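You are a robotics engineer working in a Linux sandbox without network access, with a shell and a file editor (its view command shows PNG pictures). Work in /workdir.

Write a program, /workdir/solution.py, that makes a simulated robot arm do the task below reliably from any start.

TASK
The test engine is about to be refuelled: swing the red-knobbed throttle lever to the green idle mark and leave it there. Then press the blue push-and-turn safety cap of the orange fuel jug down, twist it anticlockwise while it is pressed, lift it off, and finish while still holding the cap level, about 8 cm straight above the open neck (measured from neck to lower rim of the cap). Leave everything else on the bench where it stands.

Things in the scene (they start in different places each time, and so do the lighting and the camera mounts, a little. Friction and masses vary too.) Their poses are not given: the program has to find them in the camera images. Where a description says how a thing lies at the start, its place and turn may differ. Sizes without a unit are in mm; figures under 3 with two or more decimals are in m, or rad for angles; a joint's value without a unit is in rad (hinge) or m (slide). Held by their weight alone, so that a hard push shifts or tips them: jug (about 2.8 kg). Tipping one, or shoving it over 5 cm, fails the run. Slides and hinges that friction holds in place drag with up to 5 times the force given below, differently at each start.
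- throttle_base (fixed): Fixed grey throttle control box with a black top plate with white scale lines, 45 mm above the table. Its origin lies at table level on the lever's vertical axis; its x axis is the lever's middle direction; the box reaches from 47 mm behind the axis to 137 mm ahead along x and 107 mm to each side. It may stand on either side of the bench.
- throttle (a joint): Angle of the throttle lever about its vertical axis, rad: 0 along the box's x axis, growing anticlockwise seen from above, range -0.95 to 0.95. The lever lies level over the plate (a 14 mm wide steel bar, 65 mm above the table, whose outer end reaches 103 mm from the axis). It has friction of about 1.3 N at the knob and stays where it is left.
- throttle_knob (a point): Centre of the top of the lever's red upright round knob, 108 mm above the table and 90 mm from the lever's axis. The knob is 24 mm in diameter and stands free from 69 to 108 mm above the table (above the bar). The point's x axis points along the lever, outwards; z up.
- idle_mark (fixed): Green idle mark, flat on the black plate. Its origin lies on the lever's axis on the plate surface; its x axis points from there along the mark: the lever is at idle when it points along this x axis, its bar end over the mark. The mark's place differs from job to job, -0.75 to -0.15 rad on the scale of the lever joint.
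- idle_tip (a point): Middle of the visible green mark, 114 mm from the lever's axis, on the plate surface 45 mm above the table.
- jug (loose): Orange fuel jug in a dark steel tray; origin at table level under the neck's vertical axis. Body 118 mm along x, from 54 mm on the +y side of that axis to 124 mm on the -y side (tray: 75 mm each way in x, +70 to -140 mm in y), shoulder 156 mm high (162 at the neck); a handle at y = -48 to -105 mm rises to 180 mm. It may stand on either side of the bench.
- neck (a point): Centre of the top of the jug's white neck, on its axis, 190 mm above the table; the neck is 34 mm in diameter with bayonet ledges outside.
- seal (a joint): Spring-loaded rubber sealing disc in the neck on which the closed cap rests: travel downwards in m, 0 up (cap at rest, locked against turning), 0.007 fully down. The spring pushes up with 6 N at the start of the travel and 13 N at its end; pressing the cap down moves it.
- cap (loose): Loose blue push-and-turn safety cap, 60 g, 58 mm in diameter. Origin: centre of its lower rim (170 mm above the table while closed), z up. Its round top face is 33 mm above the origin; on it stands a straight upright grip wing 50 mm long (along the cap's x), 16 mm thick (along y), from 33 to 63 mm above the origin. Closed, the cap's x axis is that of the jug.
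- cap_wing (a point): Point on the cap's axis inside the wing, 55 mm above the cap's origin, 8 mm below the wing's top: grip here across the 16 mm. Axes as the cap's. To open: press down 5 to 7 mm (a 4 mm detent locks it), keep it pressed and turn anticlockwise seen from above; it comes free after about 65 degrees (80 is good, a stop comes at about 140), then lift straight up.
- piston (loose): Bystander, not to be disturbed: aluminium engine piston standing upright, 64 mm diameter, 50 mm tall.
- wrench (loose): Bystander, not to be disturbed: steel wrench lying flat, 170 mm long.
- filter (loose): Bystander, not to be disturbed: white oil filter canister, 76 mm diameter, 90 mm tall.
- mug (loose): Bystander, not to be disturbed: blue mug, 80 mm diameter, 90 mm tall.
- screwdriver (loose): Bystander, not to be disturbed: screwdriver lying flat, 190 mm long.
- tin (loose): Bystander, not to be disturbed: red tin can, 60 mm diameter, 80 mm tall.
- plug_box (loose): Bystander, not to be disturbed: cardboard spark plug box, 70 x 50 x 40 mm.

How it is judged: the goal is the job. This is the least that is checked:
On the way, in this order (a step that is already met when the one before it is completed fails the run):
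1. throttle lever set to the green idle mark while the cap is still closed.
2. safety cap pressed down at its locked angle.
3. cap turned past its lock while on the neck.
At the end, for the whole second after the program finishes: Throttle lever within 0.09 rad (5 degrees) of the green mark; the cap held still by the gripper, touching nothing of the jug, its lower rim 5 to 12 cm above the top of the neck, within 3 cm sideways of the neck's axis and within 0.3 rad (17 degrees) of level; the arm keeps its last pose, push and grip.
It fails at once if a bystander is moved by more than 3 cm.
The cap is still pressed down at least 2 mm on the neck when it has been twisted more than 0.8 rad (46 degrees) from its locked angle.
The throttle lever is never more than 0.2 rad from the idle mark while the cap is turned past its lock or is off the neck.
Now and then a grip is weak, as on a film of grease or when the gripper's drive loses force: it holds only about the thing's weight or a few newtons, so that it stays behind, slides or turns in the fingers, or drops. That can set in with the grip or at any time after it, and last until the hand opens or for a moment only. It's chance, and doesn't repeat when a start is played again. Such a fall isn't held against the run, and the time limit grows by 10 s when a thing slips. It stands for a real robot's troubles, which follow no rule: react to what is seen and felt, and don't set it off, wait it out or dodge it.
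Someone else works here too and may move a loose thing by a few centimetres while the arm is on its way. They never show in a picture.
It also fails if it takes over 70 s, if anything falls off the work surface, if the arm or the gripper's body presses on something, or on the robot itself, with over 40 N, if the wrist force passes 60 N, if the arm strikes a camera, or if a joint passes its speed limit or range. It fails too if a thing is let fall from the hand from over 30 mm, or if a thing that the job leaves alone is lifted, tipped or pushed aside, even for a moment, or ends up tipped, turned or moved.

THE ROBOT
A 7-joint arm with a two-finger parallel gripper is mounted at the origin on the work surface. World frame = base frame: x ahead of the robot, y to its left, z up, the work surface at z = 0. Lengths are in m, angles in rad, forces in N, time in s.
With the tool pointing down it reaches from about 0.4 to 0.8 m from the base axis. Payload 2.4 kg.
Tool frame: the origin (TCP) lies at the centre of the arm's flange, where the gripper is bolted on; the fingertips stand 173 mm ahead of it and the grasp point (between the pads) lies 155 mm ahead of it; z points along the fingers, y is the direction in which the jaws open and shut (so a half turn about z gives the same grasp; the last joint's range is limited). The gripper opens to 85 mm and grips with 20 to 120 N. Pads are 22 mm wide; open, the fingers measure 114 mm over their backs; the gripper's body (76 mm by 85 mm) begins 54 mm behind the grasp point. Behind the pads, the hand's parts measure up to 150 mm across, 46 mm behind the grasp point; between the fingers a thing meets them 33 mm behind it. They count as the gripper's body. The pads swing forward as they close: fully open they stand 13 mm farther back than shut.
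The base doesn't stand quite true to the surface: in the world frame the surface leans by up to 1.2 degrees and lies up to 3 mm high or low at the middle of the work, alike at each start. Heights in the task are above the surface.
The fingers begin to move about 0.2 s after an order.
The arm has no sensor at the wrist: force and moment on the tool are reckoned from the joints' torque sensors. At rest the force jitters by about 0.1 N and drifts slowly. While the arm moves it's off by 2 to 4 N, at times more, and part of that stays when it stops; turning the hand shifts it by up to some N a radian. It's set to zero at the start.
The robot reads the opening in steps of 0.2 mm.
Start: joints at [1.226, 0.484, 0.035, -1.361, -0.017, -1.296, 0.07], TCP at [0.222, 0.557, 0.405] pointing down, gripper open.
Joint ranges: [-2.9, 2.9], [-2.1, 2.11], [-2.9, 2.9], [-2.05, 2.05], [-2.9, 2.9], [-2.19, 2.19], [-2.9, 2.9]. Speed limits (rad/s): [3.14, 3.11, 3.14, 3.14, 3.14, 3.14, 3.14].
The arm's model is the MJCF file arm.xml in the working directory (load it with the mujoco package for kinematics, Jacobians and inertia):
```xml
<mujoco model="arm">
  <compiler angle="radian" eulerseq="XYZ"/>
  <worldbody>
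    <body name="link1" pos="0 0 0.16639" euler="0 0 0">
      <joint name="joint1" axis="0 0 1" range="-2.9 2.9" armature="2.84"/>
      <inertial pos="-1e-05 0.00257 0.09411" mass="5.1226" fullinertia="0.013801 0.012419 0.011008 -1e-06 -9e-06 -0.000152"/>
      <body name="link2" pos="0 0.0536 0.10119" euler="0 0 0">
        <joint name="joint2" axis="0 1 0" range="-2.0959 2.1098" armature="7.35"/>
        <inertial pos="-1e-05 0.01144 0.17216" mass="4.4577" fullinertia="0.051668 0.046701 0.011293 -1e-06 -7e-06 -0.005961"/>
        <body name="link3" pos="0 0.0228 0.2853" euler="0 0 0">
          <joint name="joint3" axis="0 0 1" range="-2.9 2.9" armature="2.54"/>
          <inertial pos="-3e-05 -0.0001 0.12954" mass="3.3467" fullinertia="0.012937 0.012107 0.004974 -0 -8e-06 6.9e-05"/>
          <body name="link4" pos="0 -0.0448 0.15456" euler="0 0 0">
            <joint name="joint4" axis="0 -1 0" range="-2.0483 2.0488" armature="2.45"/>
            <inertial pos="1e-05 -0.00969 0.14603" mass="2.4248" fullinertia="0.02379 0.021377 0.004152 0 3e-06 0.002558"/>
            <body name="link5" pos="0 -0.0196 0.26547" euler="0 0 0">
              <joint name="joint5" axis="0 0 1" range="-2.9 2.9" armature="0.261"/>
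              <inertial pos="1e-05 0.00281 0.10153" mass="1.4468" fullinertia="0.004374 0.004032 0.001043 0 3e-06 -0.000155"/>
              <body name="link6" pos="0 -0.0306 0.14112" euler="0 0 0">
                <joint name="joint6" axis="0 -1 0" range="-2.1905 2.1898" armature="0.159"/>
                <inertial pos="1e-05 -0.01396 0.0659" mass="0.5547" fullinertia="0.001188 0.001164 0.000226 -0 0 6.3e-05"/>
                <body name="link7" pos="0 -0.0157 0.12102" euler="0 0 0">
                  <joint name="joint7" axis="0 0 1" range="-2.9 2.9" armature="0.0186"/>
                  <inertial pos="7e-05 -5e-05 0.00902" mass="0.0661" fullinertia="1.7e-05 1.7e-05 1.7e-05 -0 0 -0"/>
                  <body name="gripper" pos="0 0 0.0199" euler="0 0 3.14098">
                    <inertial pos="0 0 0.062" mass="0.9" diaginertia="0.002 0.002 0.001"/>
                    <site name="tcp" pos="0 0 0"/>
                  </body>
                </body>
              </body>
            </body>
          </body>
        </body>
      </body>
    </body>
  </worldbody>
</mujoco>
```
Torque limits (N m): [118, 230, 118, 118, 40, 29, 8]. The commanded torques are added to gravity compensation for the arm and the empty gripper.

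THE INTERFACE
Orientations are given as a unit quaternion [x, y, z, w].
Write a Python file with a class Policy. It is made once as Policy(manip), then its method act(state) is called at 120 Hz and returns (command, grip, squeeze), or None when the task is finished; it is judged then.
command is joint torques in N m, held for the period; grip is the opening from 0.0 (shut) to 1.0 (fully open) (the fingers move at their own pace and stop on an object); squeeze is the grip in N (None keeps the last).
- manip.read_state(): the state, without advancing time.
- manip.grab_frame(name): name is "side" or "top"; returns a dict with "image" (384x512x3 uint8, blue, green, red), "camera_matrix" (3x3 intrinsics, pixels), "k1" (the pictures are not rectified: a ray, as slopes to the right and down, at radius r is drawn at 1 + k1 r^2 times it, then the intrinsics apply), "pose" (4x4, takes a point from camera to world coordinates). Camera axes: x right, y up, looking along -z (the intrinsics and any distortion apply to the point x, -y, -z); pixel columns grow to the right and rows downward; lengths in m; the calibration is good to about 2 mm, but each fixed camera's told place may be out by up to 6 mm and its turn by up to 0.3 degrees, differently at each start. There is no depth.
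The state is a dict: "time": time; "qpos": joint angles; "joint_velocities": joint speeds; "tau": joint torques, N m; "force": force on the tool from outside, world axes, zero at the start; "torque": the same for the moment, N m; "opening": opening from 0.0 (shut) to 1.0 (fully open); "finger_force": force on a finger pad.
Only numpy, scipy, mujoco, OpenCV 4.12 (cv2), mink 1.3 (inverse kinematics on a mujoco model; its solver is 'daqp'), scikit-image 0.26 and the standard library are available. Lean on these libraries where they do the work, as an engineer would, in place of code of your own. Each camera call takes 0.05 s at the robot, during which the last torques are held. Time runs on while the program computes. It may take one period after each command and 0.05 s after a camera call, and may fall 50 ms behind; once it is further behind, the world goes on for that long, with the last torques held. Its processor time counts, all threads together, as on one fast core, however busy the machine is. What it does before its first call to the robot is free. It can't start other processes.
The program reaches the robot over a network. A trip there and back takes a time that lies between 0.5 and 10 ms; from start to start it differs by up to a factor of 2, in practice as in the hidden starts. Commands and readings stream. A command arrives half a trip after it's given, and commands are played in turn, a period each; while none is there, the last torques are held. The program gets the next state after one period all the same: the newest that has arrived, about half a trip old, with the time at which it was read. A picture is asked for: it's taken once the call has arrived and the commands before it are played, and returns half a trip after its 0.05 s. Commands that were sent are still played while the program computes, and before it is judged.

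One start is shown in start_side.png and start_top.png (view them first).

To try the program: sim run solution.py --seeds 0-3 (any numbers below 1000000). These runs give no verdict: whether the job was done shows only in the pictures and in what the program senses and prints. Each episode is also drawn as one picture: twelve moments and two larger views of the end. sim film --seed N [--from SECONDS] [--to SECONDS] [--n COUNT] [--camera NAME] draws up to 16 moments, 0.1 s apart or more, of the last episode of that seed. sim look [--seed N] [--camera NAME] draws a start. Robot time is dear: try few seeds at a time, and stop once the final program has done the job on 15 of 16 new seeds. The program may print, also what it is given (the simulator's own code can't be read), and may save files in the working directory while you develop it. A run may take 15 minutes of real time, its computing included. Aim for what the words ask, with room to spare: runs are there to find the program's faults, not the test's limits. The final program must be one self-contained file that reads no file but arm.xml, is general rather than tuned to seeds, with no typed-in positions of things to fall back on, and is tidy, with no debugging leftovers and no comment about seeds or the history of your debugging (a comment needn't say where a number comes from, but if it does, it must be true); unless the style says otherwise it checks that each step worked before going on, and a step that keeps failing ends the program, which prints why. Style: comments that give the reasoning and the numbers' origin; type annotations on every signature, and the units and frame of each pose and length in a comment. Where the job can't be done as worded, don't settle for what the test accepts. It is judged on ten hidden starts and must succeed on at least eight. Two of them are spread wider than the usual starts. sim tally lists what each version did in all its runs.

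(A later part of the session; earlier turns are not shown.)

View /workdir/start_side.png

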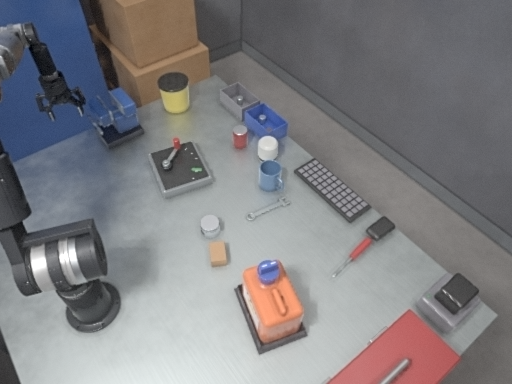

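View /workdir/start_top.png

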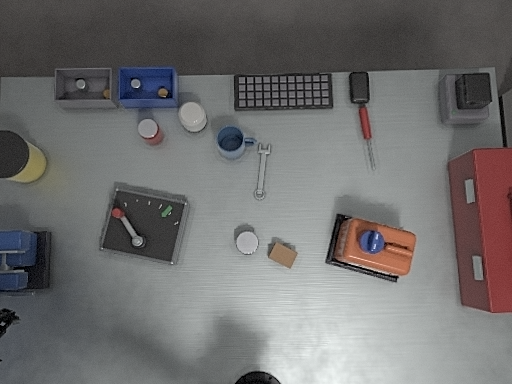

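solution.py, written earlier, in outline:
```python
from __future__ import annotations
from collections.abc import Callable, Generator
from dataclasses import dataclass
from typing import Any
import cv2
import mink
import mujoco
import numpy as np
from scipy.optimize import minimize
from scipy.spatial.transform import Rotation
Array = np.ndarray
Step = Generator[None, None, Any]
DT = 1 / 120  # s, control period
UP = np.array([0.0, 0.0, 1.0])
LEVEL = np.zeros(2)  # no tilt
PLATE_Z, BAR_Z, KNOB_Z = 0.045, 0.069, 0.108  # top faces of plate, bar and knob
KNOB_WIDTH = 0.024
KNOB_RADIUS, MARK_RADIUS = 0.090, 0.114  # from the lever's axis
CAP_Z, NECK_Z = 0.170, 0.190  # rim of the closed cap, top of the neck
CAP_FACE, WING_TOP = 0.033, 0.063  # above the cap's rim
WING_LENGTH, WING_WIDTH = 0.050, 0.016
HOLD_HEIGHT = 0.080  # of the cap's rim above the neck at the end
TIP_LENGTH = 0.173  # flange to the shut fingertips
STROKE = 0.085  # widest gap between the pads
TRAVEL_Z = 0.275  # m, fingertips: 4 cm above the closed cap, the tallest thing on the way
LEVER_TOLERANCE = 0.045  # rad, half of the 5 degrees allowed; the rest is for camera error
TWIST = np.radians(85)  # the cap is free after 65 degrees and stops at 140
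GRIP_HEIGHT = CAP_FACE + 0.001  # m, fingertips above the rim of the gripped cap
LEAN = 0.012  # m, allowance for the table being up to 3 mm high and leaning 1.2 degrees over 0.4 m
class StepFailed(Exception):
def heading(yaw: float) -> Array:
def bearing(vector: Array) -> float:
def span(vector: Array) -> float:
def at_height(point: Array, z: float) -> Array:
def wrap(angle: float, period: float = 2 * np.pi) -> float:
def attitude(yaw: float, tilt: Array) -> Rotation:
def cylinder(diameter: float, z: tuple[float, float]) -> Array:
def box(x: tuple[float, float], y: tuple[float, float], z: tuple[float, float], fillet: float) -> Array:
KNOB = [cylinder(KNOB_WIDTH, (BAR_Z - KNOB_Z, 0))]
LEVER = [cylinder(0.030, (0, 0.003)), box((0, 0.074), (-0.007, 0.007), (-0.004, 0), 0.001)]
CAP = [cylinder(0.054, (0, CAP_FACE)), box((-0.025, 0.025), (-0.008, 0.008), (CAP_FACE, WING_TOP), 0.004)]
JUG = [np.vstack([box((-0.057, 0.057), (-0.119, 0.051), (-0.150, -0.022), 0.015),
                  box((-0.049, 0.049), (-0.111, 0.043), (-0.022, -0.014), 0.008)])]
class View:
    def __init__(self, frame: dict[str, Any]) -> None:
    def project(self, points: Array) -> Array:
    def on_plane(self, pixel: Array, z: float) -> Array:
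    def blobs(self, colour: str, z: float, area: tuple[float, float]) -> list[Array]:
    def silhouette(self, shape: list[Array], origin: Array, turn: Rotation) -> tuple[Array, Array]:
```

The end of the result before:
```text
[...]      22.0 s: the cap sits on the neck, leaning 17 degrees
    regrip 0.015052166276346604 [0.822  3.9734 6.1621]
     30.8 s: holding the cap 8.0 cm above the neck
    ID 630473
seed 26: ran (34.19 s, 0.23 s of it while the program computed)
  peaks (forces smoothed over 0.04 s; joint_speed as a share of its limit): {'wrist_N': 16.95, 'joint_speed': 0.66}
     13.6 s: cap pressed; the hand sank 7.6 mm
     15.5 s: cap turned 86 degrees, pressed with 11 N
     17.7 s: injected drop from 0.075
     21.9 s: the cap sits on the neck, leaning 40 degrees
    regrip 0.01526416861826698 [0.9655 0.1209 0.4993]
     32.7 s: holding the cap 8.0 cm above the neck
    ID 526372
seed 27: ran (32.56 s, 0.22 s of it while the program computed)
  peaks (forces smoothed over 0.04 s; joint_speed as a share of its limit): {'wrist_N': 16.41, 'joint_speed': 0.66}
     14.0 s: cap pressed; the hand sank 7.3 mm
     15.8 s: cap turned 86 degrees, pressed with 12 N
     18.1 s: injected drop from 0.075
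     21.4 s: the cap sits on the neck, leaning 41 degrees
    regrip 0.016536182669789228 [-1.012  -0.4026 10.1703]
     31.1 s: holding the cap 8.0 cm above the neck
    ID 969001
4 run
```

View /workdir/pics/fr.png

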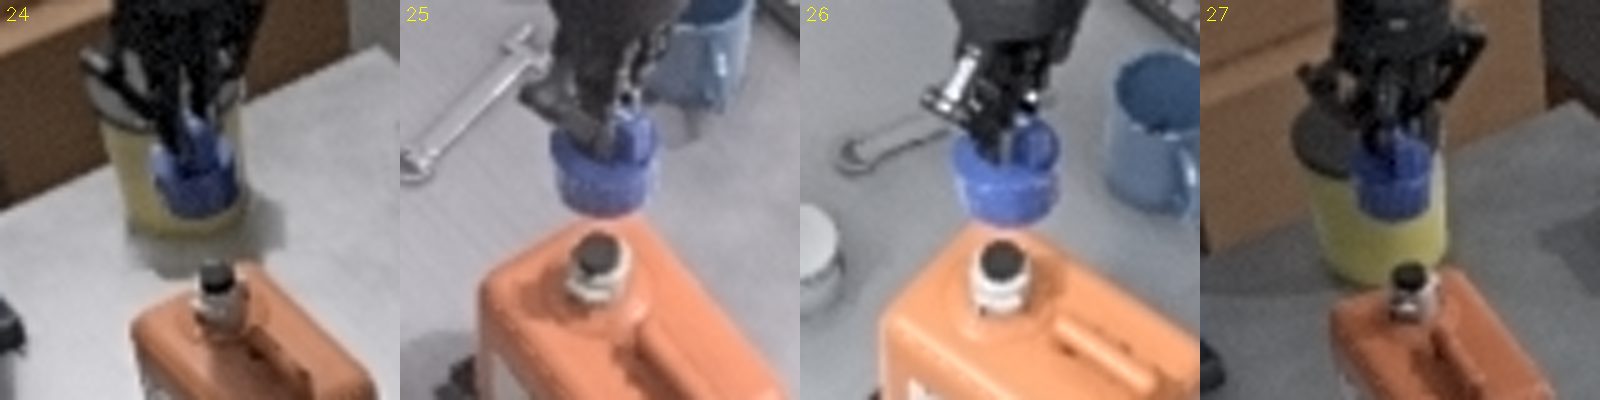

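```bash
cd /workdir; cat solution.py | sed -n 1,420p
```

```bash
cd /workdir; sed -n '421,$p' solution.py; awk 'length>120{print "LONG",NR}' solution.py
```

```bash
cd /workdir; python - <<'E'
import pickle,glob
from solution import *
for f in sorted(glob.glob('logs/s*')):
    L,F=pickle.load(open(f,'rb'));T=[x[2] for x in F if x[1]=='top']
    a,b=find_jug(View(T[0])),find_jug(View(T[1]))
    d=cv2.absdiff(cv2.GaussianBlur(T[0]['image'],(0,0),1.5),cv2.GaussianBlur(T[-1]['image'],(0,0),1.5))
    print(f[5:-4],'%.1f'%(1e3*span(a[0]-b[0])),'%.2f'%(a[1]-b[1]),end=' | ')
E
echo; sim tally | tail -30
```

```text
"""Set the throttle to idle, then open the jug's safety cap and hold it above the neck.

The cameras place a thing only to about a centimetre, which is enough to straddle it with open
jaws. Its exact place is then felt by closing the jaws slowly in two directions, so that the
lever's arc and the cap's twist are centred on the true axes.

The job is written as generators: each ``yield`` lets one control period pass.

Units are m, rad, N and s. Positions are in the world (base) frame unless a comment says
otherwise. A yaw is an angle about world z, anticlockwise seen from above; a tilt is the x and y
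of a horizontal rotation vector, applied after the yaw.
"""

from __future__ import annotations

from collections.abc import Callable, Generator
from dataclasses import dataclass
from typing import Any

import cv2
import mink
import mujoco
import numpy as np
from scipy.optimize import minimize
from scipy.spatial.transform import Rotation

Array = np.ndarray
Step = Generator[None, None, Any]

DT = 1 / 120  # s, control period
UP = np.array([0.0, 0.0, 1.0])
LEVEL = np.zeros(2)  # no tilt

# Sizes from the task description, m. A *_Z is a height above the table.
PLATE_Z, BAR_Z, KNOB_Z = 0.045, 0.069, 0.108  # top faces of plate, bar and knob
KNOB_WIDTH = 0.024
KNOB_RADIUS, MARK_RADIUS = 0.090, 0.114  # from the lever's axis
CAP_Z, NECK_Z = 0.170, 0.190  # rim of the closed cap, top of the neck
CAP_FACE, WING_TOP = 0.033, 0.063  # above the cap's rim
WING_LENGTH, WING_WIDTH = 0.050, 0.016
HOLD_HEIGHT = 0.080  # of the cap's rim above the neck at the end
TIP_LENGTH = 0.173  # flange to the shut fingertips
STROKE = 0.085  # widest gap between the pads

TRAVEL_Z = 0.275  # m, fingertips: 4 cm above the closed cap, the tallest thing on the way
LEVER_TOLERANCE = 0.045  # rad, half of the 5 degrees allowed; the rest is for camera error
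TWIST = np.radians(85)  # the cap is free after 65 degrees and stops at 140
GRIP_HEIGHT = CAP_FACE + 0.001  # m, fingertips above the rim of the gripped cap
LEAN = 0.012  # m, allowance for the table being up to 3 mm high and leaning 1.2 degrees over 0.4 m


class StepFailed(Exception):
    """A step did not have its effect; the message says why."""


# ---------------------------------------------------------------------------------- geometry


def heading(yaw: float) -> Array:
    """Horizontal unit vector at a yaw."""
    return np.array([np.cos(yaw), np.sin(yaw), 0.0])


def bearing(vector: Array) -> float:
    """Yaw of a vector's horizontal part."""
    return float(np.arctan2(vector[1], vector[0]))


def span(vector: Array) -> float:
    """Length of a vector's horizontal part."""
    return float(np.hypot(vector[0], vector[1]))


def at_height(point: Array, z: float) -> Array:
    """The point moved straight up or down to height z."""
    return np.array([point[0], point[1], z])


def wrap(angle: float, period: float = 2 * np.pi) -> float:
    """The angle brought to within half a period of zero."""
    return (angle + period / 2) % period - period / 2


def attitude(yaw: float, tilt: Array) -> Rotation:
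    """The rotation from a thing's own frame to the world."""
    return Rotation.from_rotvec([tilt[0], tilt[1], 0.0]) * Rotation.from_rotvec(yaw * UP)


def cylinder(diameter: float, z: tuple[float, float]) -> Array:
    """Points on the two rims of an upright cylinder, m, in the thing's own frame."""
    ring = diameter / 2 * np.array([heading(a) for a in np.arange(20) * np.pi / 10])
    return np.vstack([ring + height * UP for height in z])


def box(x: tuple[float, float], y: tuple[float, float], z: tuple[float, float], fillet: float) -> Array:
    """Points on a box with rounded upright edges, given its extents, m, in the thing's own frame."""
    edge = cylinder(2 * fillet, z)
    return np.vstack([edge + [a, b, 0] for a in (x[0] + fillet, x[1] - fillet)
                      for b in (y[0] + fillet, y[1] - fillet)])


# Shapes as lists of convex parts, m. Origins: the knob's top; the lever's axis at the bar's top;
# the closed cap's rim for both cap and jug. The 30 mm hub is measured from the pictures. Cap and
# jug are a few mm slimmer than described, since that fits their rounded outlines better.
KNOB = [cylinder(KNOB_WIDTH, (BAR_Z - KNOB_Z, 0))]
LEVER = [cylinder(0.030, (0, 0.003)), box((0, 0.074), (-0.007, 0.007), (-0.004, 0), 0.001)]
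CAP = [cylinder(0.054, (0, CAP_FACE)), box((-0.025, 0.025), (-0.008, 0.008), (CAP_FACE, WING_TOP), 0.004)]
JUG = [np.vstack([box((-0.057, 0.057), (-0.119, 0.051), (-0.150, -0.022), 0.015),
                  box((-0.049, 0.049), (-0.111, 0.043), (-0.022, -0.014), 0.008)])]


# ------------------------------------------------------------------------------------ vision


class View:
    """One calibrated picture, with colour maps that are ratios and so barely depend on the light."""

    def __init__(self, frame: dict[str, Any]) -> None:
        self.matrix = np.asarray(frame["camera_matrix"], float)
        self.distortion = np.array([frame["k1"], 0.0, 0.0, 0.0])
        pose = np.asarray(frame["pose"], float)
        self.origin = pose[:3, 3]  # m, world
        self.axes = pose[:3, :3] * [1, -1, -1]  # OpenCV's camera axes in the world
        image = cv2.GaussianBlur(frame["image"].astype(np.float32), (0, 0), 0.6)
        b, g, r = cv2.split(image)
        level = np.maximum(np.maximum(b, g), r) + 20  # the offset keeps dark noise from counting as colour
        grey = cv2.cvtColor(image, cv2.COLOR_BGR2GRAY)
        # The divisors bring each thing's colour, as it appears in the pictures, to about 1.
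        self.maps = {
            "red": np.clip((r - g - 2 * np.abs(g - b)) / level / 0.45, 0, 1),
            "green": np.clip((g - np.maximum(r, b)) / level / 0.15, 0, 1),
            "orange": np.clip(np.minimum(r - b, np.minimum(4 * (g - b), 2 * (r - g))) / level / 0.4, 0, 1),
            # Not clipped: the cameras smear colour, and clipping would pull the cap's edge
            # inwards wherever it borders on orange.
            "blue": (b - r) / (cv2.GaussianBlur(b + r, (0, 0), 4) + 20),
            # +1 on the cap and -1 off it, whatever the background: shows the thin wing too.
            "cap": np.clip(((b - g) / level - 0.10) / 0.07, -1, 1),
            # Relative to the surroundings, and capped so that a glint does not outweigh an edge.
            "bright": np.minimum(grey / (cv2.blur(grey, (21, 21)) + 5), 1.5),
        }

    def project(self, points: Array) -> Array:
        """Pixels (N x 2) of world points."""
        local = (np.atleast_2d(points) - self.origin) @ self.axes
        return cv2.projectPoints(local, np.zeros(3), np.zeros(3), self.matrix, self.distortion)[0][:, 0]

    def on_plane(self, pixel: Array, z: float) -> Array:
        """World point at height z that is seen at a pixel."""
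        slopes = cv2.undistortPoints(np.array([[pixel]], float), self.matrix, self.distortion)[0, 0]
        ray = self.axes @ [*slopes, 1.0]
        return self.origin + ray * (z - self.origin[2]) / ray[2]

    def blobs(self, colour: str, z: float, area: tuple[float, float]) -> list[Array]:
        """World centres, at height z, of the reachable patches of a colour whose area (m^2) is in range."""
        strength = self.maps[colour]
        count, labels, stats, _ = cv2.connectedComponentsWithStats((strength > 0.4).astype(np.uint8))
        pixel_area = ((self.origin[2] - z) / self.matrix[0, 0]) ** 2
        centres = []
        for label in range(1, count):
            if area[0] < stats[label, cv2.CC_STAT_AREA] * pixel_area < area[1]:
                m = cv2.moments(strength * (labels == label))
                centres.append(self.on_plane(np.array([m["m10"], m["m01"]]) / m["m00"], z))
        return [centre for centre in centres if span(centre) < 0.9]  # the arm reaches to about 0.8 m

    def silhouette(self, shape: list[Array], origin: Array, turn: Rotation) -> tuple[Array, Array]:
        """A shape at a world pose, drawn as a small mask, and the pixel at that mask's centre."""
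        outlines = [self.project(origin + turn.apply(part)) for part in shape]
        corner = np.floor(np.vstack(outlines).min(axis=0)) - 6  # pixels; leaves room to blur the mask
        size = (np.ceil(np.vstack(outlines).max(axis=0)) + 7 - corner).astype(int)
        fine = np.zeros(4 * size[::-1], np.uint8)  # drawn 4 times finer for sub-pixel edges
        for outline in outlines:
            polygon = np.rint((outline - corner + 0.5) * 4 - 0.5).astype(np.int32)
            cv2.fillConvexPoly(fine, cv2.convexHull(polygon), 255)
        return cv2.resize(fine, size, interpolation=cv2.INTER_AREA).astype(np.float32) / 255, corner + (size - 1) / 2

    def overlap(self, colour: str, shape: list[Array], origin: Array, turn: Rotation) -> float:
        """Sum of a colour map over the pixels that a shape at a world pose covers."""
        mask, centre = self.silhouette(shape, origin, turn)
        return float(np.sum(mask * cv2.getRectSubPix(self.maps[colour], mask.shape[::-1], centre)))

    def locate(self, colour: str, shape: list[Array], guess: Array, yaw: float, reach: int) -> tuple[Array, float]:
        """Slide an upright shape's outline up to `reach` pixels from a guessed pose to where it fits best.

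        Returns the shape's origin (world, at the guess's height) and the colour contrast across
        the outline. Only the outline counts, so a partly hidden thing scores less but stays put.
        """
        mask, centre = self.silhouette(shape, guess, attitude(yaw, LEVEL))
        edge = mask - cv2.GaussianBlur(mask, (0, 0), 2.5)  # positive just inside, negative just outside
        window = cv2.getRectSubPix(self.maps[colour], np.array(mask.shape[::-1]) + 2 * reach, centre)
        response = cv2.matchTemplate(window, edge / np.sum(edge * mask), cv2.TM_CCORR)
        _, score, _, (u, v) = cv2.minMaxLoc(response[1:-1, 1:-1])
        shift = np.array([u + 1.0, v + 1.0]) - reach
        for axis, (a, b, c) in enumerate((response[v + 1, u:u + 3], response[v:v + 3, u + 1])):
            step = np.clip(0.5 * (a - c) / min(a - 2 * b + c, -1e-6), -0.5, 0.5)  # to a parabola's peak
            shift[axis] += step
            score += 0.25 * (c - a) * step
        return self.on_plane(self.project(guess)[0] + shift, guess[2]), score

    def align(self, colour: str, shape: list[Array], guess: Array, yaw: float,
              steps: tuple[float, ...]) -> tuple[Array, float, float]:
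        """Like `locate`, but also searches the yaw, 3 steps (rad) each way for each ever finer step.

        Returns the shape's origin, its yaw and the contrast.
        """
        for step in steps:
            guess, score, yaw = max(((*self.locate(colour, shape, guess, trial, 4), trial)
                                     for trial in yaw + step * np.arange(-3, 4)), key=lambda fit: fit[1])
        return guess, yaw, score


# Least contrast for a match: about half of the lowest seen on the unhidden thing.
KNOB_SCORE, LEVER_SCORE, CAP_SCORE, JUG_SCORE = 0.2, 0.4, 0.07, 0.2
# Patch areas, m^2. The mark covers about 4 cm^2 and the knob 6 cm^2; smeared colour enlarges both.
SMALL_PATCH = (1.5e-4, 1.5e-3)


@dataclass
class Throttle:
    """The throttle as the top camera sees it; that camera's error cancels between lever and mark."""

    hub: Array  # m, world: the lever's axis at the bar's top
    lever: float  # yaw of the lever
    mark: Array  # m, world: middle of the green mark

    def knob(self) -> Array:
        """Top of the knob, m, world."""
        return at_height(self.hub + KNOB_RADIUS * heading(self.lever), KNOB_Z)

    def swing(self) -> float:
        """The turn that takes the lever to the mark."""
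        return wrap(bearing(self.mark - self.hub) - self.lever)


def fit_lever(top: View, hub: Array, yaw: float, mark: Array) -> Throttle:
    """Refine a guess of hub and yaw on the steel bar, whose edges are sharper than the knob's colour."""
    hub, yaw, score = top.align("bright", LEVER, hub, yaw, (0.04, 0.01))
    if score < LEVER_SCORE:
        raise StepFailed("the throttle lever is not in sight")
    return Throttle(hub, yaw, mark)


def find_throttle(top: View) -> Throttle:
    """Find the green patch and the red patch whose distance agrees with a bright bar and hub."""
    guesses = []
    for mark in top.blobs("green", PLATE_Z, SMALL_PATCH):
        for patch in top.blobs("red", KNOB_Z, SMALL_PATCH):
            if span(patch - mark) > KNOB_RADIUS + MARK_RADIUS:
                continue
            knob, _ = top.locate("red", KNOB, patch, 0.0, 6)
            gap = span(mark - knob)
            # Hub, knob and mark form a triangle of known sides; the hub is on one side or the other.
            cosine = (gap**2 + KNOB_RADIUS**2 - MARK_RADIUS**2) / (2 * gap * KNOB_RADIUS)
            for side in (-1, 1):
                yaw = bearing(knob - mark) + side * np.arccos(np.clip(cosine, -1, 1))
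                hub, score = top.locate("bright", LEVER, at_height(knob - KNOB_RADIUS * heading(yaw), BAR_Z), yaw, 4)
                guesses.append((score, hub, yaw, mark))
    if not guesses:
        raise StepFailed("no red knob with a green mark beside it is in sight")
    return fit_lever(top, *max(guesses, key=lambda guess: guess[0])[1:])


def find_lever(top: View, known: Throttle) -> Throttle:
    """The throttle after the lever has moved. The knob may hide the mark now, but the box is fixed."""
    for patch in top.blobs("red", KNOB_Z, SMALL_PATCH):
        knob, score = top.locate("red", KNOB, patch, 0.0, 6)
        if score > KNOB_SCORE and abs(span(knob - known.hub) - KNOB_RADIUS) < 0.012:
            return fit_lever(top, known.hub, bearing(knob - known.hub), known.mark)
    raise StepFailed("the throttle's knob is not in sight")


def find_jug(top: View) -> tuple[Array, float]:
    """Rim centre (m, world) of the cap on the jug, and the jug's yaw, which is that of the closed wing."""
    # Seen from above the jug covers about 0.02 m^2, and its outline is centred some 0.12 m up.
    for body in top.blobs("orange", 0.12, (0.008, 0.05)):
        cap, _ = top.locate("blue", CAP, at_height(body, CAP_Z), 0.0, 36)
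        yaw = bearing(cap - body) - np.pi / 2  # the neck is on the jug's +y side
        _, yaw, jug_score = top.align("orange", JUG, cap, yaw, (0.12, 0.025))
        cap, cap_score = top.locate("blue", CAP, cap, yaw, 4)
        if cap_score > CAP_SCORE and jug_score > JUG_SCORE:
            return cap, yaw
    raise StepFailed("the jug with its cap is not in sight")


def find_loose_cap(views: list[tuple[View, Array]], closed: Array) -> Step:
    """Rim centre (m, world), yaw and tilt of a cap that sits loosely on the neck, perhaps askew.

    Each view comes with its camera's error (m, world); `closed` is the closed cap's rim centre.
    Yields between its stages, since it takes far longer than a control period.
    """
    def misfit(pose: Array) -> float:
        # In pixels. The neck keeps the rim's centre within about 5 mm of its axis, which costs 10.
        turn = attitude(pose[3], pose[4:])
        return (10 * (span(pose[:3] - closed) / 0.005) ** 2
                - sum(view.overlap("cap", CAP, pose[:3] + error, turn) for view, error in views))

    tilts = [LEVEL] + [0.55 * heading(k * np.pi / 4)[:2] for k in range(8)]  # dropped caps lean 0.2 to 0.7 rad
    steps = np.vstack([np.zeros(6), np.diag([0.003, 0.003, -0.008, 0.3, 0.2, 0.2])])  # m and rad
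    fits = []
    for yaw in np.arange(4) * np.pi / 4:  # the wing looks the same after half a turn
        start = min((np.r_[closed + 0.005 * UP, yaw, tilt] for tilt in tilts), key=misfit)
        yield
        fits.append(minimize(misfit, start, method="Nelder-Mead",
                             options={"initial_simplex": start + steps, "maxfev": 150}))
        yield
    best = min(fits, key=lambda fit: fit.fun)
    if best.fun > -350:  # a cap on the neck covers 650 pixels or more in the two pictures
        raise StepFailed("the cap has fallen off the jug's neck")
    return best.x[:3], best.x[3], best.x[4:]


# --------------------------------------------------------------------------------------- arm


class Arm:
    """Servo that holds the hand at a goal pose, and the motions built on it.

    The controlled point, `tip`, lies between the shut fingertips. With no tilt the fingers point
    straight down, and the jaws close across heading(yaw).
    """

    BANDWIDTH = 20.0  # rad/s; leaves some 40 degrees of phase margin with a 15 ms delay
    INTEGRAL_RATE = 3.0  # 1/s, well below the bandwidth
    FRICTION = np.array([1.5, 2.2, 1.0, 1.8, 0.5, 0.3, 0.09])  # N m, a little under what slow moves took
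    TORQUE_LIMIT = np.array([118.0, 230.0, 118.0, 118.0, 40.0, 29.0, 8.0])  # N m

    def __init__(self, read_state: Callable[[], dict[str, Any]]) -> None:
        spec = mujoco.MjSpec.from_file("arm.xml")
        # The site's z axis points back up the fingers, like that of a thing gripped from above.
        spec.body("gripper").add_site(name="tip", pos=[0, 0, TIP_LENGTH], quat=[0, 1, 0, 0])
        self.model = spec.compile()
        self.model.joint("joint4").range[1] = -0.3  # rad; keeps the elbow bent, clear of the singularity
        self.model.opt.gravity[:] = 0  # the robot compensates gravity itself
        self.model.opt.disableflags |= mujoco.mjtDisableBit.mjDSBL_CONSTRAINT
        self.data = mujoco.MjData(self.model)
        self.plan = mink.Configuration(self.model)  # where the joints should be
        # The spare seventh freedom goes into keeping joint 3, and so the elbow, as at the start.
        # At the edge of reach the cheapest thing gives way: the hand's tilt, not its place, and
        # not the elbow, which would have to swing fast to gain little.
        self.hand_task = mink.FrameTask("tip", "site", position_cost=20.0, orientation_cost=1.0, lm_damping=10.0)
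        self.elbow_task = mink.PostureTask(self.model, [0, 0, 2.0, 0, 0, 0, 0], gain=0.05)
        self.limits = [mink.ConfigurationLimit(self.model, min_distance_from_limits=0.05),
                       mink.VelocityLimit(self.model, {f"joint{i}": 2.4 for i in range(1, 8)})]
        self.speed = np.zeros(7)  # rad/s, planned
        self.integral = np.zeros(7)  # rad s
        self.yielding = False  # True: a plain spring, which builds up no force against what it holds
        self.gap = STROKE  # m, ordered between the pads
        self.squeeze = 20.0  # N
        self.reading = np.zeros(3)  # N, world axes: the sensed force, smoothed
        self.zero = np.zeros(3)  # N, world axes: the reading at the last tare

        self.sense(read_state())
        self.plan.update(self.state["qpos"])
        self.elbow_task.set_target(self.state["qpos"])
        self.goal, self.goal_yaw, self.goal_tilt = self.tip, self.yaw, LEVEL

    def sense(self, state: dict[str, Any]) -> None:
        """Take in a new state."""
        self.state = state
        self.data.qpos[:] = state["qpos"]
        self.data.qvel[:] = state["joint_velocities"]
        mujoco.mj_kinematics(self.model, self.data)
        self.tip = self.data.site("tip").xpos.copy()  # m, world
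        axes = self.data.site("tip").xmat.reshape(3, 3)
        self.axis = axes[:, 2].copy()  # unit vector, world, from the tip up the fingers
        self.yaw = float(np.arctan2(axes[1, 0] - axes[0, 1], axes[0, 0] + axes[1, 1]))  # at any tilt
        self.opening = state["opening"] * STROKE  # m, between the pads
        self.pad_force = state["finger_force"]  # N; exactly zero while the pads touch nothing
        self.reading = self.reading + 0.35 * (state["force"] - self.reading)  # 20 ms low-pass
        self.force = self.reading - self.zero  # N, world axes, on the hand

    def command(self) -> tuple[Array, float, float]:
        """Joint torques, grip and squeeze for this period: inverse kinematics, then computed torque."""
        rotation = mink.SO3.from_matrix(attitude(self.goal_yaw, self.goal_tilt).as_matrix())
        self.hand_task.set_target(mink.SE3.from_rotation_and_translation(rotation, self.goal))
        error = self.plan.q - self.data.qpos
        speed = mink.solve_ik(self.plan, [self.hand_task, self.elbow_task], DT, "daqp", 1e-6, limits=self.limits)
        self.plan.integrate_inplace(speed, DT)
        self.integral += DT * (-self.INTEGRAL_RATE * self.integral if self.yielding else error)
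        self.data.qacc[:] = (np.clip((speed - self.speed) / DT, -10, 10)
                             + 1.6 * self.BANDWIDTH * (speed - self.data.qvel)  # damping ratio 0.8
                             + self.BANDWIDTH**2 * (error + self.INTEGRAL_RATE * self.integral))
        self.speed = speed
        mujoco.mj_inverse(self.model, self.data)
        torque = self.data.qfrc_inverse + self.FRICTION * np.tanh(speed / 0.01)
        return np.clip(torque, -self.TORQUE_LIMIT, self.TORQUE_LIMIT), self.gap / STROKE, self.squeeze

    def wait(self, seconds: float) -> Step:
        """Hold the goal."""
        for _ in range(round(seconds / DT)):
            yield

    def tare(self) -> Step:
        """Zero the force at rest; every move leaves it some newtons off."""
        readings = []
        for _ in range(15):
            yield
            readings.append(self.reading)
        self.zero = np.mean(readings, axis=0)
        yield

    def follow(self, path: Callable[[float], tuple[Array, float]], seconds: float,
               stop: Callable[[], bool] | None = None, tilt: Array | None = None) -> Step:
        """Run along path(0..1) -> (tip, yaw) with minimum jerk, going over to `tilt` if one is given.

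        Returns False if `stop` cut it short.
        """
        start_tilt = self.goal_tilt
        for u in np.linspace(0, 1, round(seconds / DT) + 1)[1:]:
            s = u**3 * (10 - 15 * u + 6 * u * u)
            self.goal, self.goal_yaw = path(s)
            if tilt is not None:
                self.goal_tilt = (1 - s) * start_tilt + s * tilt
            yield
            if stop is not None and stop():
                return False
        return True

    def move(self, tip: Array, yaw: float, seconds: float,
             stop: Callable[[], bool] | None = None, tilt: Array | None = None) -> Step:
        """Go straight to a pose. Returns False if `stop` cut it short."""
```

```text
        start, start_yaw = self.goal, self.goal_yaw
        return (yield from self.follow(
            lambda s: (start + s * (tip - start), start_yaw + s * (yaw - start_yaw)), seconds, stop, tilt))

    def lift_to(self, z: float, seconds: float, stop: Callable[[], bool] | None = None) -> Step:
        """Go straight up or down to a height. Returns False if `stop` cut it short."""
        return (yield from self.move(at_height(self.goal, z), self.goal_yaw, seconds, stop))

    def push_down(self, speed: float, distance: float, stop: Callable[[], bool]) -> Step:
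        """Sink steadily (m/s) by at most a distance (m) until `stop`. Returns whether that came."""
        for _ in range(round(distance / speed / DT)):
            self.goal = self.goal - speed * DT * UP
            yield
            if stop():
                return True
        return False

    def rise(self) -> Step:
        """Go straight up to the travel height."""
        if self.goal[2] < TRAVEL_Z - 0.002:
            yield from self.lift_to(TRAVEL_Z, 0.45 + 2.5 * (TRAVEL_Z - self.goal[2]))

    def travel(self, place: Array, yaw: float) -> Step:
        """Go to the travel height over a place, in an arc about the base so as to stay within reach."""
        yield from self.rise()
        start = np.array([span(self.goal), bearing(self.goal), self.goal[2], self.goal_yaw])
        change = np.array([span(place), bearing(place), TRAVEL_Z, yaw]) - start

        def path(s: float) -> tuple[Array, float]:
            radius, angle, z, hand_yaw = start + s * change
            return at_height(radius * heading(angle), z), hand_yaw

        # Minimum jerk peaks at 1.9 times the mean speed: under 0.75 m/s, 1.9 rad/s at the base
        # and 2.4 rad/s at the last joint, which turns by the difference of the two angles.
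        yield from self.follow(path, 0.5 + max(2.5 * abs(change[0]), abs(change[1]), 2.5 * abs(change[2]),
                                               0.8 * abs(change[3] - change[1])))

    def relax(self) -> Step:
        """Take the spring out of the servo by moving the goal to where the hand is."""
        yield from self.move(self.tip, self.goal_yaw + wrap(self.yaw - self.goal_yaw), 0.2)

    def set_gap(self, gap: float) -> Step:
        """Move the fingers to a gap (m) and wait for them, for at most 1 s."""
        self.gap = gap
        for _ in range(round(1.0 / DT)):
            yield
            if abs(self.opening - gap) < 0.002:
                return

    def centre_on(self, width: float) -> Step:
        """Centre the open jaws on a thing of known width (m) that stands between them.

        The fingers close slowly while the arm stands still, when the force is good to 0.1 N. The
        gap at the first touch tells how far off centre the thing is, the force on which side.
        """
        jaw = heading(self.goal_yaw + np.pi / 2)
        self.squeeze = 20.0
        yield from self.wait(0.1)
        yield from self.tare()
        # 0.6 N is below the 1.3 N that moves the lever. Dead centre, only the pads feel the touch.
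        while not (self.pad_force > 0.1 and abs(self.force @ jaw) > 0.6 or self.pad_force > 3.0):
            if self.opening < width - 0.004:
                raise StepFailed("the fingers found nothing between them")
            if self.pad_force == 0:
                self.zero += 0.1 * self.force  # follow the drift until the touch
            self.gap = max(self.gap - 0.030 * DT, 0.0)
            yield
        offset = np.sign(self.force @ jaw) * max(self.opening - width, 0.0) / 2
        self.gap = width + 0.008
        yield from self.move(self.goal + jaw * (offset + (self.tip - self.goal) @ jaw), self.goal_yaw, 0.35)

    def grip(self, width: float, squeeze: float) -> Step:
        """Close on a thing of known width (m), letting it line the hand up."""
        self.gap, self.squeeze, self.yielding = 0.0, squeeze, True
        yield from self.wait(0.55)  # the fingers start after 0.2 s and close at 0.15 m/s
        yield from self.relax()
        self.yielding = False
        if abs(self.opening - width) > 0.003:
            raise StepFailed(f"the fingers closed to {1000 * self.opening:.0f} mm, not {1000 * width:.0f} mm")


def hand_yaw(yaw: float, place: Array, turn: float) -> float:
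    """Of the two equal grasps at a yaw, the one that keeps the last joint nearest to mid-range.

    The joint is at zero when the hand's yaw equals the bearing of its place. The hand will work
    between the result and the result plus `turn`.
    """
    return bearing(place) - turn / 2 + wrap(yaw + turn / 2 - bearing(place), np.pi)


# --------------------------------------------------------------------------------------- job


class Policy:
    """Runs the job one control period at a time."""

    def __init__(self, manip: Any) -> None:
        cv2.setNumThreads(0)  # every thread's time counts, and the pictures are small
        self.manip = manip
        self.arm = Arm(manip.read_state)
        self.script = self.job()

    def act(self, state: dict[str, Any]) -> tuple[Array, float, float] | None:
        """The command for this period, or None when the job is done or given up."""
        self.arm.sense(state)
        try:
            next(self.script)
        except StopIteration:
            return None
        except StepFailed as reason:
            print(f"Giving up: {reason}")
            return None
        return self.arm.command()

    def report(self, message: str) -> None:
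        """Print a message with the time."""
        print(f"{self.arm.state['time']:5.1f} s: {message}")

    def job(self) -> Step:
        """The whole task. A new try at reaching something takes some 15 s, a new grip about 2 s."""
        yield from self.retry(self.survey, self.back_off, 3)
        yield from self.retry(self.set_throttle, self.back_off, 4)
        yield from self.retry(self.reach_cap, self.back_off, 4)
        yield from self.retry(self.open_cap, self.regain_cap, 8)

    def retry(self, step: Callable[[int], Step], recover: Callable[[], Step], tries: int) -> Step:
        """Run step(attempt) until it works, recovering between attempts."""
        for attempt in range(tries):
            try:
                if attempt:
                    yield from recover()
                return (yield from step(attempt))
            except StepFailed as reason:
                self.report(str(reason))
        raise StepFailed(f"{step.__name__} failed {tries} times")

    def back_off(self) -> Step:
        """Let go of whatever is between the fingers and rise clear of it."""
        arm = self.arm
        yield from arm.relax()
        yield from arm.set_gap(min(arm.opening + 0.025, STROKE))
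        arm.yielding = False
        yield from arm.rise()

    def look(self, camera: str) -> Step:
        """Take a picture. The last torques are held meanwhile, so the arm first comes to rest."""
        yield from self.arm.wait(0.15)
        view = View(self.manip.grab_frame(camera))
        yield
        return view

    def stand_clear(self, place: Array, angle: float) -> Step:
        """Have the arm at least `angle` about the base from a place, out of the cameras' way."""
        arm = self.arm
        yield from arm.rise()
        if abs(bearing(arm.goal) - bearing(place)) < angle:
            aside = bearing(place) - np.copysign(angle + 0.2, place[1])  # towards the bench's other side
            yield from arm.travel(0.5 * heading(aside), aside)

    # Finding things

    def survey(self, attempt: int) -> Step:
        """Find throttle and jug from the start pose, where the arm hides neither from either camera."""
        top = yield from self.look("top")
        self.throttle = find_throttle(top)
        yield
        self.cap, self.jug_yaw = find_jug(top)  # m, world, as the top camera sees it; rad
        side = yield from self.look("side")
        # Where the side camera sees each thing, less where the top camera does: m, world.
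        knob, score = side.locate("red", KNOB, self.throttle.knob(), 0.0, 10)
        self.knob_disparity = (knob - self.throttle.knob()) * (score > KNOB_SCORE)
        cap, score = side.locate("blue", CAP, self.cap, self.jug_yaw, 10)
        self.cap_disparity = (cap - self.cap) * (score > CAP_SCORE)

    # The throttle

    def set_throttle(self, attempt: int) -> Step:
        """Swing the lever to the mark and check it from above the jug, where the arm goes next."""
        if attempt:
            yield from self.stand_clear(self.throttle.hub, 0.7)
            self.throttle = find_lever((yield from self.look("top")), self.throttle)
        if abs(self.throttle.swing()) > LEVER_TOLERANCE:
            yield from self.swing_lever()
            yield from self.hover_over_cap()
            yield from self.stand_clear(self.throttle.mark, 0.4)
            self.throttle = find_lever((yield from self.look("top")), self.throttle)
        result = f"the lever stands {-self.throttle.swing():+.3f} rad from the mark"
        if abs(self.throttle.swing()) > LEVER_TOLERANCE:
            raise StepFailed(result)
        self.report(result)

    def swing_lever(self) -> Step:
        """Feel out the knob, grip it and carry it along its arc to the mark."""
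        arm, throttle, swing = self.arm, self.throttle, self.throttle.swing()
        knob = throttle.knob() + self.knob_disparity / 3  # the steeper top view is the better one
        quarter = np.copysign(np.pi / 2, swing)  # on the swing's side, to spare the last joint's range
        yaw = hand_yaw(throttle.lever, knob, quarter)
        arm.gap = 0.056  # 16 mm of room on either side
        yield from arm.travel(knob, yaw + quarter)
        yield from arm.lift_to(KNOB_Z + LEAN + 0.010, 0.9)
        yield from arm.tare()
        if not (yield from arm.lift_to(BAR_Z + LEAN + 0.005, 0.9, lambda: arm.force[2] > 6)):
            raise StepFailed("the fingers met something on the way down to the knob")
        yield from arm.centre_on(KNOB_WIDTH)  # along the lever
        arm.gap = 0.052
        yield from arm.wait(0.2)
        yield from arm.move(arm.goal, yaw, 1.4)
        yield from arm.centre_on(KNOB_WIDTH)  # across the lever: the pads then push it, grip or no grip
        yield from arm.grip(KNOB_WIDTH, 30.0)

        pivot, yaw = arm.goal - KNOB_RADIUS * heading(throttle.lever), arm.goal_yaw

        def arc(turn: float) -> tuple[Array, float]:
            return pivot + KNOB_RADIUS * heading(throttle.lever + turn), yaw + turn

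        # The lever sets the path, so the arm yields. It then lags by what the friction takes,
        # which is made up by leading the goal on.
        arm.yielding = True
        if not (yield from arm.follow(lambda s: arc(s * swing), 0.8 + abs(swing),
                                      lambda: abs(arm.opening - KNOB_WIDTH) > 0.005)):
            raise StepFailed("the knob slipped in the fingers")
        turn = swing
        for _ in range(round(1.5 / DT)):
            lag = wrap(throttle.lever + swing - bearing(arm.tip - pivot))
            if abs(lag) < 0.006:  # rad, half a millimetre at the knob
                break
            turn += 5.0 * lag * DT
            arm.goal, arm.goal_yaw = arc(turn)
            yield
        yield from self.back_off()

    # The cap

    def hover_over_cap(self) -> Step:
        """Look for the jug afresh, as it may have been moved, and bring the open jaws over its wing."""
        yield from self.stand_clear(self.cap, 0.4)
        self.closed_top = yield from self.look("top")
        self.cap, self.jug_yaw = find_jug(self.closed_top)
        self.arm.gap = 0.080  # 15 mm of room at either end of the wing
        yield from self.arm.travel(self.cap + self.cap_disparity / 3,
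                                   hand_yaw(self.jug_yaw, self.cap, np.pi / 2) + np.pi / 2)

    def reach_cap(self, attempt: int) -> Step:
        """Feel out the closed cap's axis and height, and end with the jaws around the wing."""
        arm, before = self.arm, self.cap
        if attempt or span(arm.goal - self.cap) > 0.02:
            yield from self.stand_clear(self.cap, 0.6)
            yield from self.hover_over_cap()
        # The arm hides the cap from the top camera now, so the side camera makes the last check,
        # unless the top camera has just shown that its last alarm was false.
        self.closed_side = yield from self.look("side")
        seen, score = self.closed_side.locate("blue", CAP, self.cap + self.cap_disparity, self.jug_yaw, 8)
        if score < CAP_SCORE or span(seen - self.cap - self.cap_disparity) > 0.010:
            if not attempt or span(self.cap - before) > 0.005:
                raise StepFailed("the jug has been moved")

        yield from arm.tare()
        if not (yield from arm.lift_to(CAP_Z + CAP_FACE + LEAN, 1.2, lambda: arm.force[2] > 5)):
            raise StepFailed("the fingers met something on the way down to the wing")
        yield from arm.centre_on(WING_LENGTH)
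        arm.gap = 0.070  # clears the wing's corners while the hand turns
        yield from arm.wait(0.2)
        yield from arm.move(arm.goal, arm.goal_yaw - np.pi / 2, 1.4)
        yield from arm.centre_on(WING_WIDTH)
        self.closed = yield from self.touch_face()  # m, world: the closed cap's rim centre, as felt
        self.locked_yaw = arm.goal_yaw  # of the hand
        self.twist = TWIST  # rad from the locked yaw
        self.unlocked = False
        self.hold_tilt = LEVEL  # of the hand, for the gripped cap to be level

    def camera_error(self, view: View, colour: str) -> Array:
        """Where a picture of the closed cap shows it, less where it was felt: m, world."""
        return view.locate(colour, CAP, self.closed, self.jug_yaw, 10)[0] - self.closed

    def touch_face(self) -> Step:
        """Find the cap's top face with the fingertips and stop just above it. Returns the rim centre.

        Gripping this low puts the most wing between the pads and lets the tips take over the
        press if the pads slide.
        """
        arm = self.arm
        yield from arm.tare()
        # 3 N is half of what starts to move the seal.
        if not (yield from arm.push_down(0.015, WING_TOP - CAP_FACE, lambda: arm.force[2] > 3)):
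            raise StepFailed("the fingertips did not find the cap's top face")
        rim = arm.tip - CAP_FACE * UP
        yield from arm.lift_to(rim[2] + GRIP_HEIGHT, 0.25)
        return rim

    def open_cap(self, attempt: int) -> Step:
        """Grip the wing, press and twist unless that is done, and lift the cap off."""
        self.gripped_at = self.arm.tip  # m, world
        yield from self.arm.grip(WING_WIDTH, 60.0)
        if self.grip_failed():
            raise StepFailed("the grip on the wing is weak")
        if not self.unlocked:
            yield from self.press_cap()
            yield from self.twist_cap()
        yield from self.lift_cap()
        yield from self.check_hold(strict=attempt < 3)  # later, a false alarm would cost too much time

    def grip_failed(self) -> bool:
        """Whether the wing has left the jaws, is prising them apart, or is not squeezed as ordered."""
        return abs(self.arm.opening - WING_WIDTH) > 0.003 or self.arm.pad_force < 0.6 * self.arm.squeeze

    def press_cap(self) -> Step:
        """Press the cap to the bottom of the seal's travel, then ease off that hard stop."""
        arm = self.arm
        bottomed = yield from arm.push_down(0.012, 0.016, lambda: arm.force[2] > 16)  # the spring ends at 13 N
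        depth = self.closed[2] + GRIP_HEIGHT - arm.tip[2]
        if not bottomed or depth < 0.006:  # 5 mm for the cap, 1 mm that the pads may slide
            raise StepFailed(f"the cap did not bottom out; the hand sank {1000 * depth:.1f} mm")
        yield from arm.lift_to(arm.tip[2] + 0.0005, 0.3)
        self.report(f"cap pressed; the hand sank {1000 * depth:.1f} mm")

    def twist_cap(self) -> Step:
        """Turn the pressed cap anticlockwise past its lock."""
        arm = self.arm
        resting = arm.force

        def jammed() -> bool:
            # The sensed moment drifts too much in a turn, so the hand's lag stands in for it:
            # 0.1 rad takes about 1 N m. 12 N sideways is about what would rock the pressed jug.
            return abs(wrap(arm.goal_yaw - arm.yaw)) > 0.1 or span(arm.force - resting) > 12

        end = self.locked_yaw + self.twist
        if not (yield from arm.move(arm.goal, end, 0.4 + abs(end - arm.goal_yaw),
                                    lambda: jammed() or self.grip_failed())):
            raise StepFailed("the cap jammed in the twist" if jammed() else "the grip gave way in the twist")
        self.unlocked = True
        self.report(f"cap turned {np.degrees(wrap(arm.yaw - self.locked_yaw)):.0f} degrees, "
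                    f"pressed with {arm.force[2]:.0f} N")

    def lift_cap(self) -> Step:
        """Lift the cap off and hold it level above the neck."""
        arm = self.arm
        askew = bool(arm.goal_tilt.any())

        def caught() -> bool:
            return arm.force[2] < -8  # N, under a third of the jug's weight

        def trouble() -> bool:
            return caught() or self.grip_failed()

        # Slowly until the rim is 1 cm clear. A cap that is askew pinches the neck between its
        # lips, so it is levelled on the way, with the arm yielding to whatever it rubs on.
        on_neck = self.closed + (NECK_Z - CAP_Z + GRIP_HEIGHT) * UP  # tips, with the rim at the neck's top
        arm.yielding = askew
        clear = yield from arm.move(on_neck + 0.010 * UP, arm.goal_yaw,
                                    1.3 + 2 * span(arm.goal_tilt - self.hold_tilt), trouble, self.hold_tilt)
        arm.yielding = False
        if clear and (yield from arm.move(on_neck + HOLD_HEIGHT * UP, arm.goal_yaw, 1.1, trouble)):
            return
        if not caught():
            raise StepFailed("the grip gave way in the lift")
        if not askew:  # it is under the ledges, and needs more twist
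            self.unlocked, self.twist = False, min(self.twist + np.radians(12), np.radians(125))
        raise StepFailed("the cap is still caught on the neck")

    def check_hold(self, strict: bool) -> Step:
        """Make sure that the cap is in the fingers and, as they cannot feel that, is not sliding out.

        If `strict`, a cap that has slid but hangs still now fails too.
        """
        arm = self.arm
        rim = arm.tip - GRIP_HEIGHT * UP
        expected = rim + self.camera_error(self.closed_side, "blue")
        first, _ = (yield from self.look("side")).locate("blue", CAP, expected, arm.yaw, 8)
        yield from arm.wait(0.2)
        side = yield from self.look("side")
        second, score = side.locate("blue", CAP, first, arm.yaw, 4)
        # A cap that hangs lower seems nearer to the camera. Of a firmly held cap, two pictures agree
        # to 1.5 mm and one is right to about 6 mm. In front of something blue it does not show.
        nearer = heading(bearing(side.origin - rim))
        slid = (second - first) @ nearer > 0.002 or (strict and (second - expected) @ nearer > 0.012)
        if self.grip_failed() or (score > CAP_SCORE and slid):
            raise StepFailed("the cap is slipping from the fingers")
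        self.report(f"holding the cap {100 * (rim[2] - self.closed[2] - NECK_Z + CAP_Z):.1f} cm above the neck")

    def regain_cap(self) -> Step:
        """After a failed attempt, get the open jaws around the wing of the cap on the neck."""
        arm = self.arm

        def empty() -> bool:
            return not WING_WIDTH - 0.004 < arm.opening < WING_WIDTH + 0.010

        yield from arm.relax()
        seat = self.closed[2] + GRIP_HEIGHT  # m, height of the tips when the cap rests on the seal
        lifted = arm.tip[2] > max(seat, self.gripped_at[2]) + 0.003
        # Put a lifted cap back. It may hang up to 30 mm lower than it was gripped, and its skirt
        # meets the neck 20 mm above the seat, so the last 50 mm go slowly.
        if lifted and not empty() and arm.goal[2] > seat + 0.050:
            yield from arm.lift_to(seat + 0.050, 0.6, empty)
        if lifted and not empty():
            yield from arm.push_down(0.040, arm.goal[2] - seat, lambda: arm.force[2] > 5 or empty())
        if empty() or (lifted and arm.goal_tilt.any()):
            return (yield from self.fetch_cap())
        yield from arm.set_gap(arm.opening + 0.010)  # narrow enough for the tips to keep the cap pressed
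        if lifted:
            yield from self.touch_face()

    def fetch_cap(self) -> Step:
        """Find a cap that has stayed on the neck or fallen back onto it, and straddle its wing."""
        arm = self.arm
        yield from arm.set_gap(0.044)  # 14 mm of room on either side of the wing
        if arm.goal[2] < TRAVEL_Z:
            yield from arm.move(arm.goal + 0.040 * arm.axis, arm.goal_yaw, 0.6)
        # High enough for the fingers not to hide the cap from the side camera.
        yield from arm.move(at_height(self.closed, TRAVEL_Z + 0.07), arm.goal_yaw,
                            0.8 + 2 * span(arm.goal_tilt), tilt=LEVEL)
        side = yield from self.look("side")
        yield from self.stand_clear(self.closed, 0.5)
        top = yield from self.look("top")
        rim, yaw, tilt = yield from find_loose_cap([(side, self.camera_error(self.closed_side, "cap")),
                                                    (top, self.camera_error(self.closed_top, "cap"))], self.closed)
        if span(tilt) < 0.15:  # rad; within the fit's error of level
            rim, tilt = at_height(self.closed, max(rim[2], self.closed[2])), LEVEL
        self.report(f"the cap sits on the neck, leaning {np.degrees(span(tilt)):.0f} degrees")
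        yaw = hand_yaw(yaw, rim, 0.0)
        # The hand may now take the wing the other way round; a further twist counts from there.
        self.locked_yaw += np.pi * round((yaw - self.locked_yaw - np.pi / 3) / np.pi)

        axis = attitude(yaw, tilt).apply(UP)  # of the cap
        above = rim + (WING_TOP + 0.025) * axis
        yield from arm.travel(above, yaw)
        self.hold_tilt = LEVEL
        if tilt.any():
            # Lean with the cap as far as the arm can, up to 0.7 rad, which keeps the hand off the jug.
            yield from arm.move(above, yaw, 0.8 + 2 * span(tilt), tilt=tilt * min(1.0, 0.7 / span(tilt)))
            reached = Rotation.align_vectors(arm.axis, UP)[0].as_rotvec()[:2]
            yield from arm.move(above, yaw, 0.4, tilt=0.95 * reached)
            # The pads square the wing up, except about the jaws' own axis. What is left there stays
            # in the grip, and the hand leans against it at the end.
            in_hand = attitude(yaw, arm.goal_tilt).inv().apply(axis)
            self.hold_tilt = -np.arctan2(in_hand[0], in_hand[2]) * heading(yaw + np.pi / 2)[:2]
        yield from arm.tare()
        # Stopping early on the cap's face is fine; the grip checks that it has the wing.
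        yield from arm.move(rim + (GRIP_HEIGHT + 0.003) * axis, yaw, 1.5, lambda: arm.force @ axis > 3)
```

```text
s0 0.1 -0.00 | s1 0.4 -0.01 | s10 0.2 0.03 | s11 0.1 0.00 | s12 0.5 0.03 | s13 0.1 -0.00 | s14 0.1 -0.01 | s15 0.2 -0.03 | s16 0.1 0.00 | s17 0.2 0.01 | s18 0.4 -0.00 | s2 0.1 -0.02 | s20 0.1 -0.02 | s21 0.2 0.02 | s22 0.5 -0.00 | s23 0.1 -0.02 | s24 0.3 0.00 | s25 0.0 -0.04 | s26 0.0 -0.00 | s27 0.5 0.00 | s3 0.1 -0.02 | s4 0.0 0.00 | s5 0.0 -0.00 | s6 0.1 0.00 | s7 0.1 0.02 | s8 0.1 -0.00 | s9 0.0 -0.00 | 
versions 1-4: 25 runs
version 5, proto.py: 1 runs, on seeds 0; peak wrist force 25 N, highest fall 0 mm, largest shift of a thing to be left alone 0 mm
version 6, dev.py: 4 runs, on seeds 1-4; peak wrist force 17 N, highest fall 0 mm, largest shift of a thing to be left alone 0 mm
version 7, dev.py: 8 runs, on seeds 5-12; peak wrist force 18 N, highest fall 0 mm, largest shift of a thing to be left alone 0 mm
version 8, dev.py: 1 runs, on seeds 13; peak wrist force 17 N, highest fall 0 mm, largest shift of a thing to be left alone 0 mm
version 9, dev.py: 1 runs, on seeds 14; peak wrist force 18 N, highest fall 0 mm, largest shift of a thing to be left alone 0 mm
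version 10, dev.py: 1 runs, on seeds 15; peak wrist force 17 N, highest fall 0 mm, largest shift of a thing to be left alone 0 mm
version 11, dev.py: 1 runs, on seeds 16; peak wrist force 17 N, highest fall 10 mm, largest shift of a thing to be left alone 0 mm
version 12, dev.py: 2 runs, on seeds 17-18; peak wrist force 26 N, highest fall 57 mm, largest shift of a thing to be left alone 0 mm
version 13, dev.py: 6 runs, on seeds 20-25; peak wrist force 17 N, highest fall 49 mm, largest shift of a thing to be left alone 0 mm
version 14, dev.py: 4 runs, on seeds 20-23; peak wrist force 17 N, highest fall 51 mm, largest shift of a thing to be left alone 0 mm
version 15, dev.py: 4 runs, on seeds 21-22,25-26; peak wrist force 33 N, highest fall 59 mm, largest shift of a thing to be left alone 0 mm
version 16, dev.py: 4 runs, on seeds 24-27; peak wrist force 17 N, highest fall 49 mm, largest shift of a thing to be left alone 0 mm
The program as it stands hasn't run.
```

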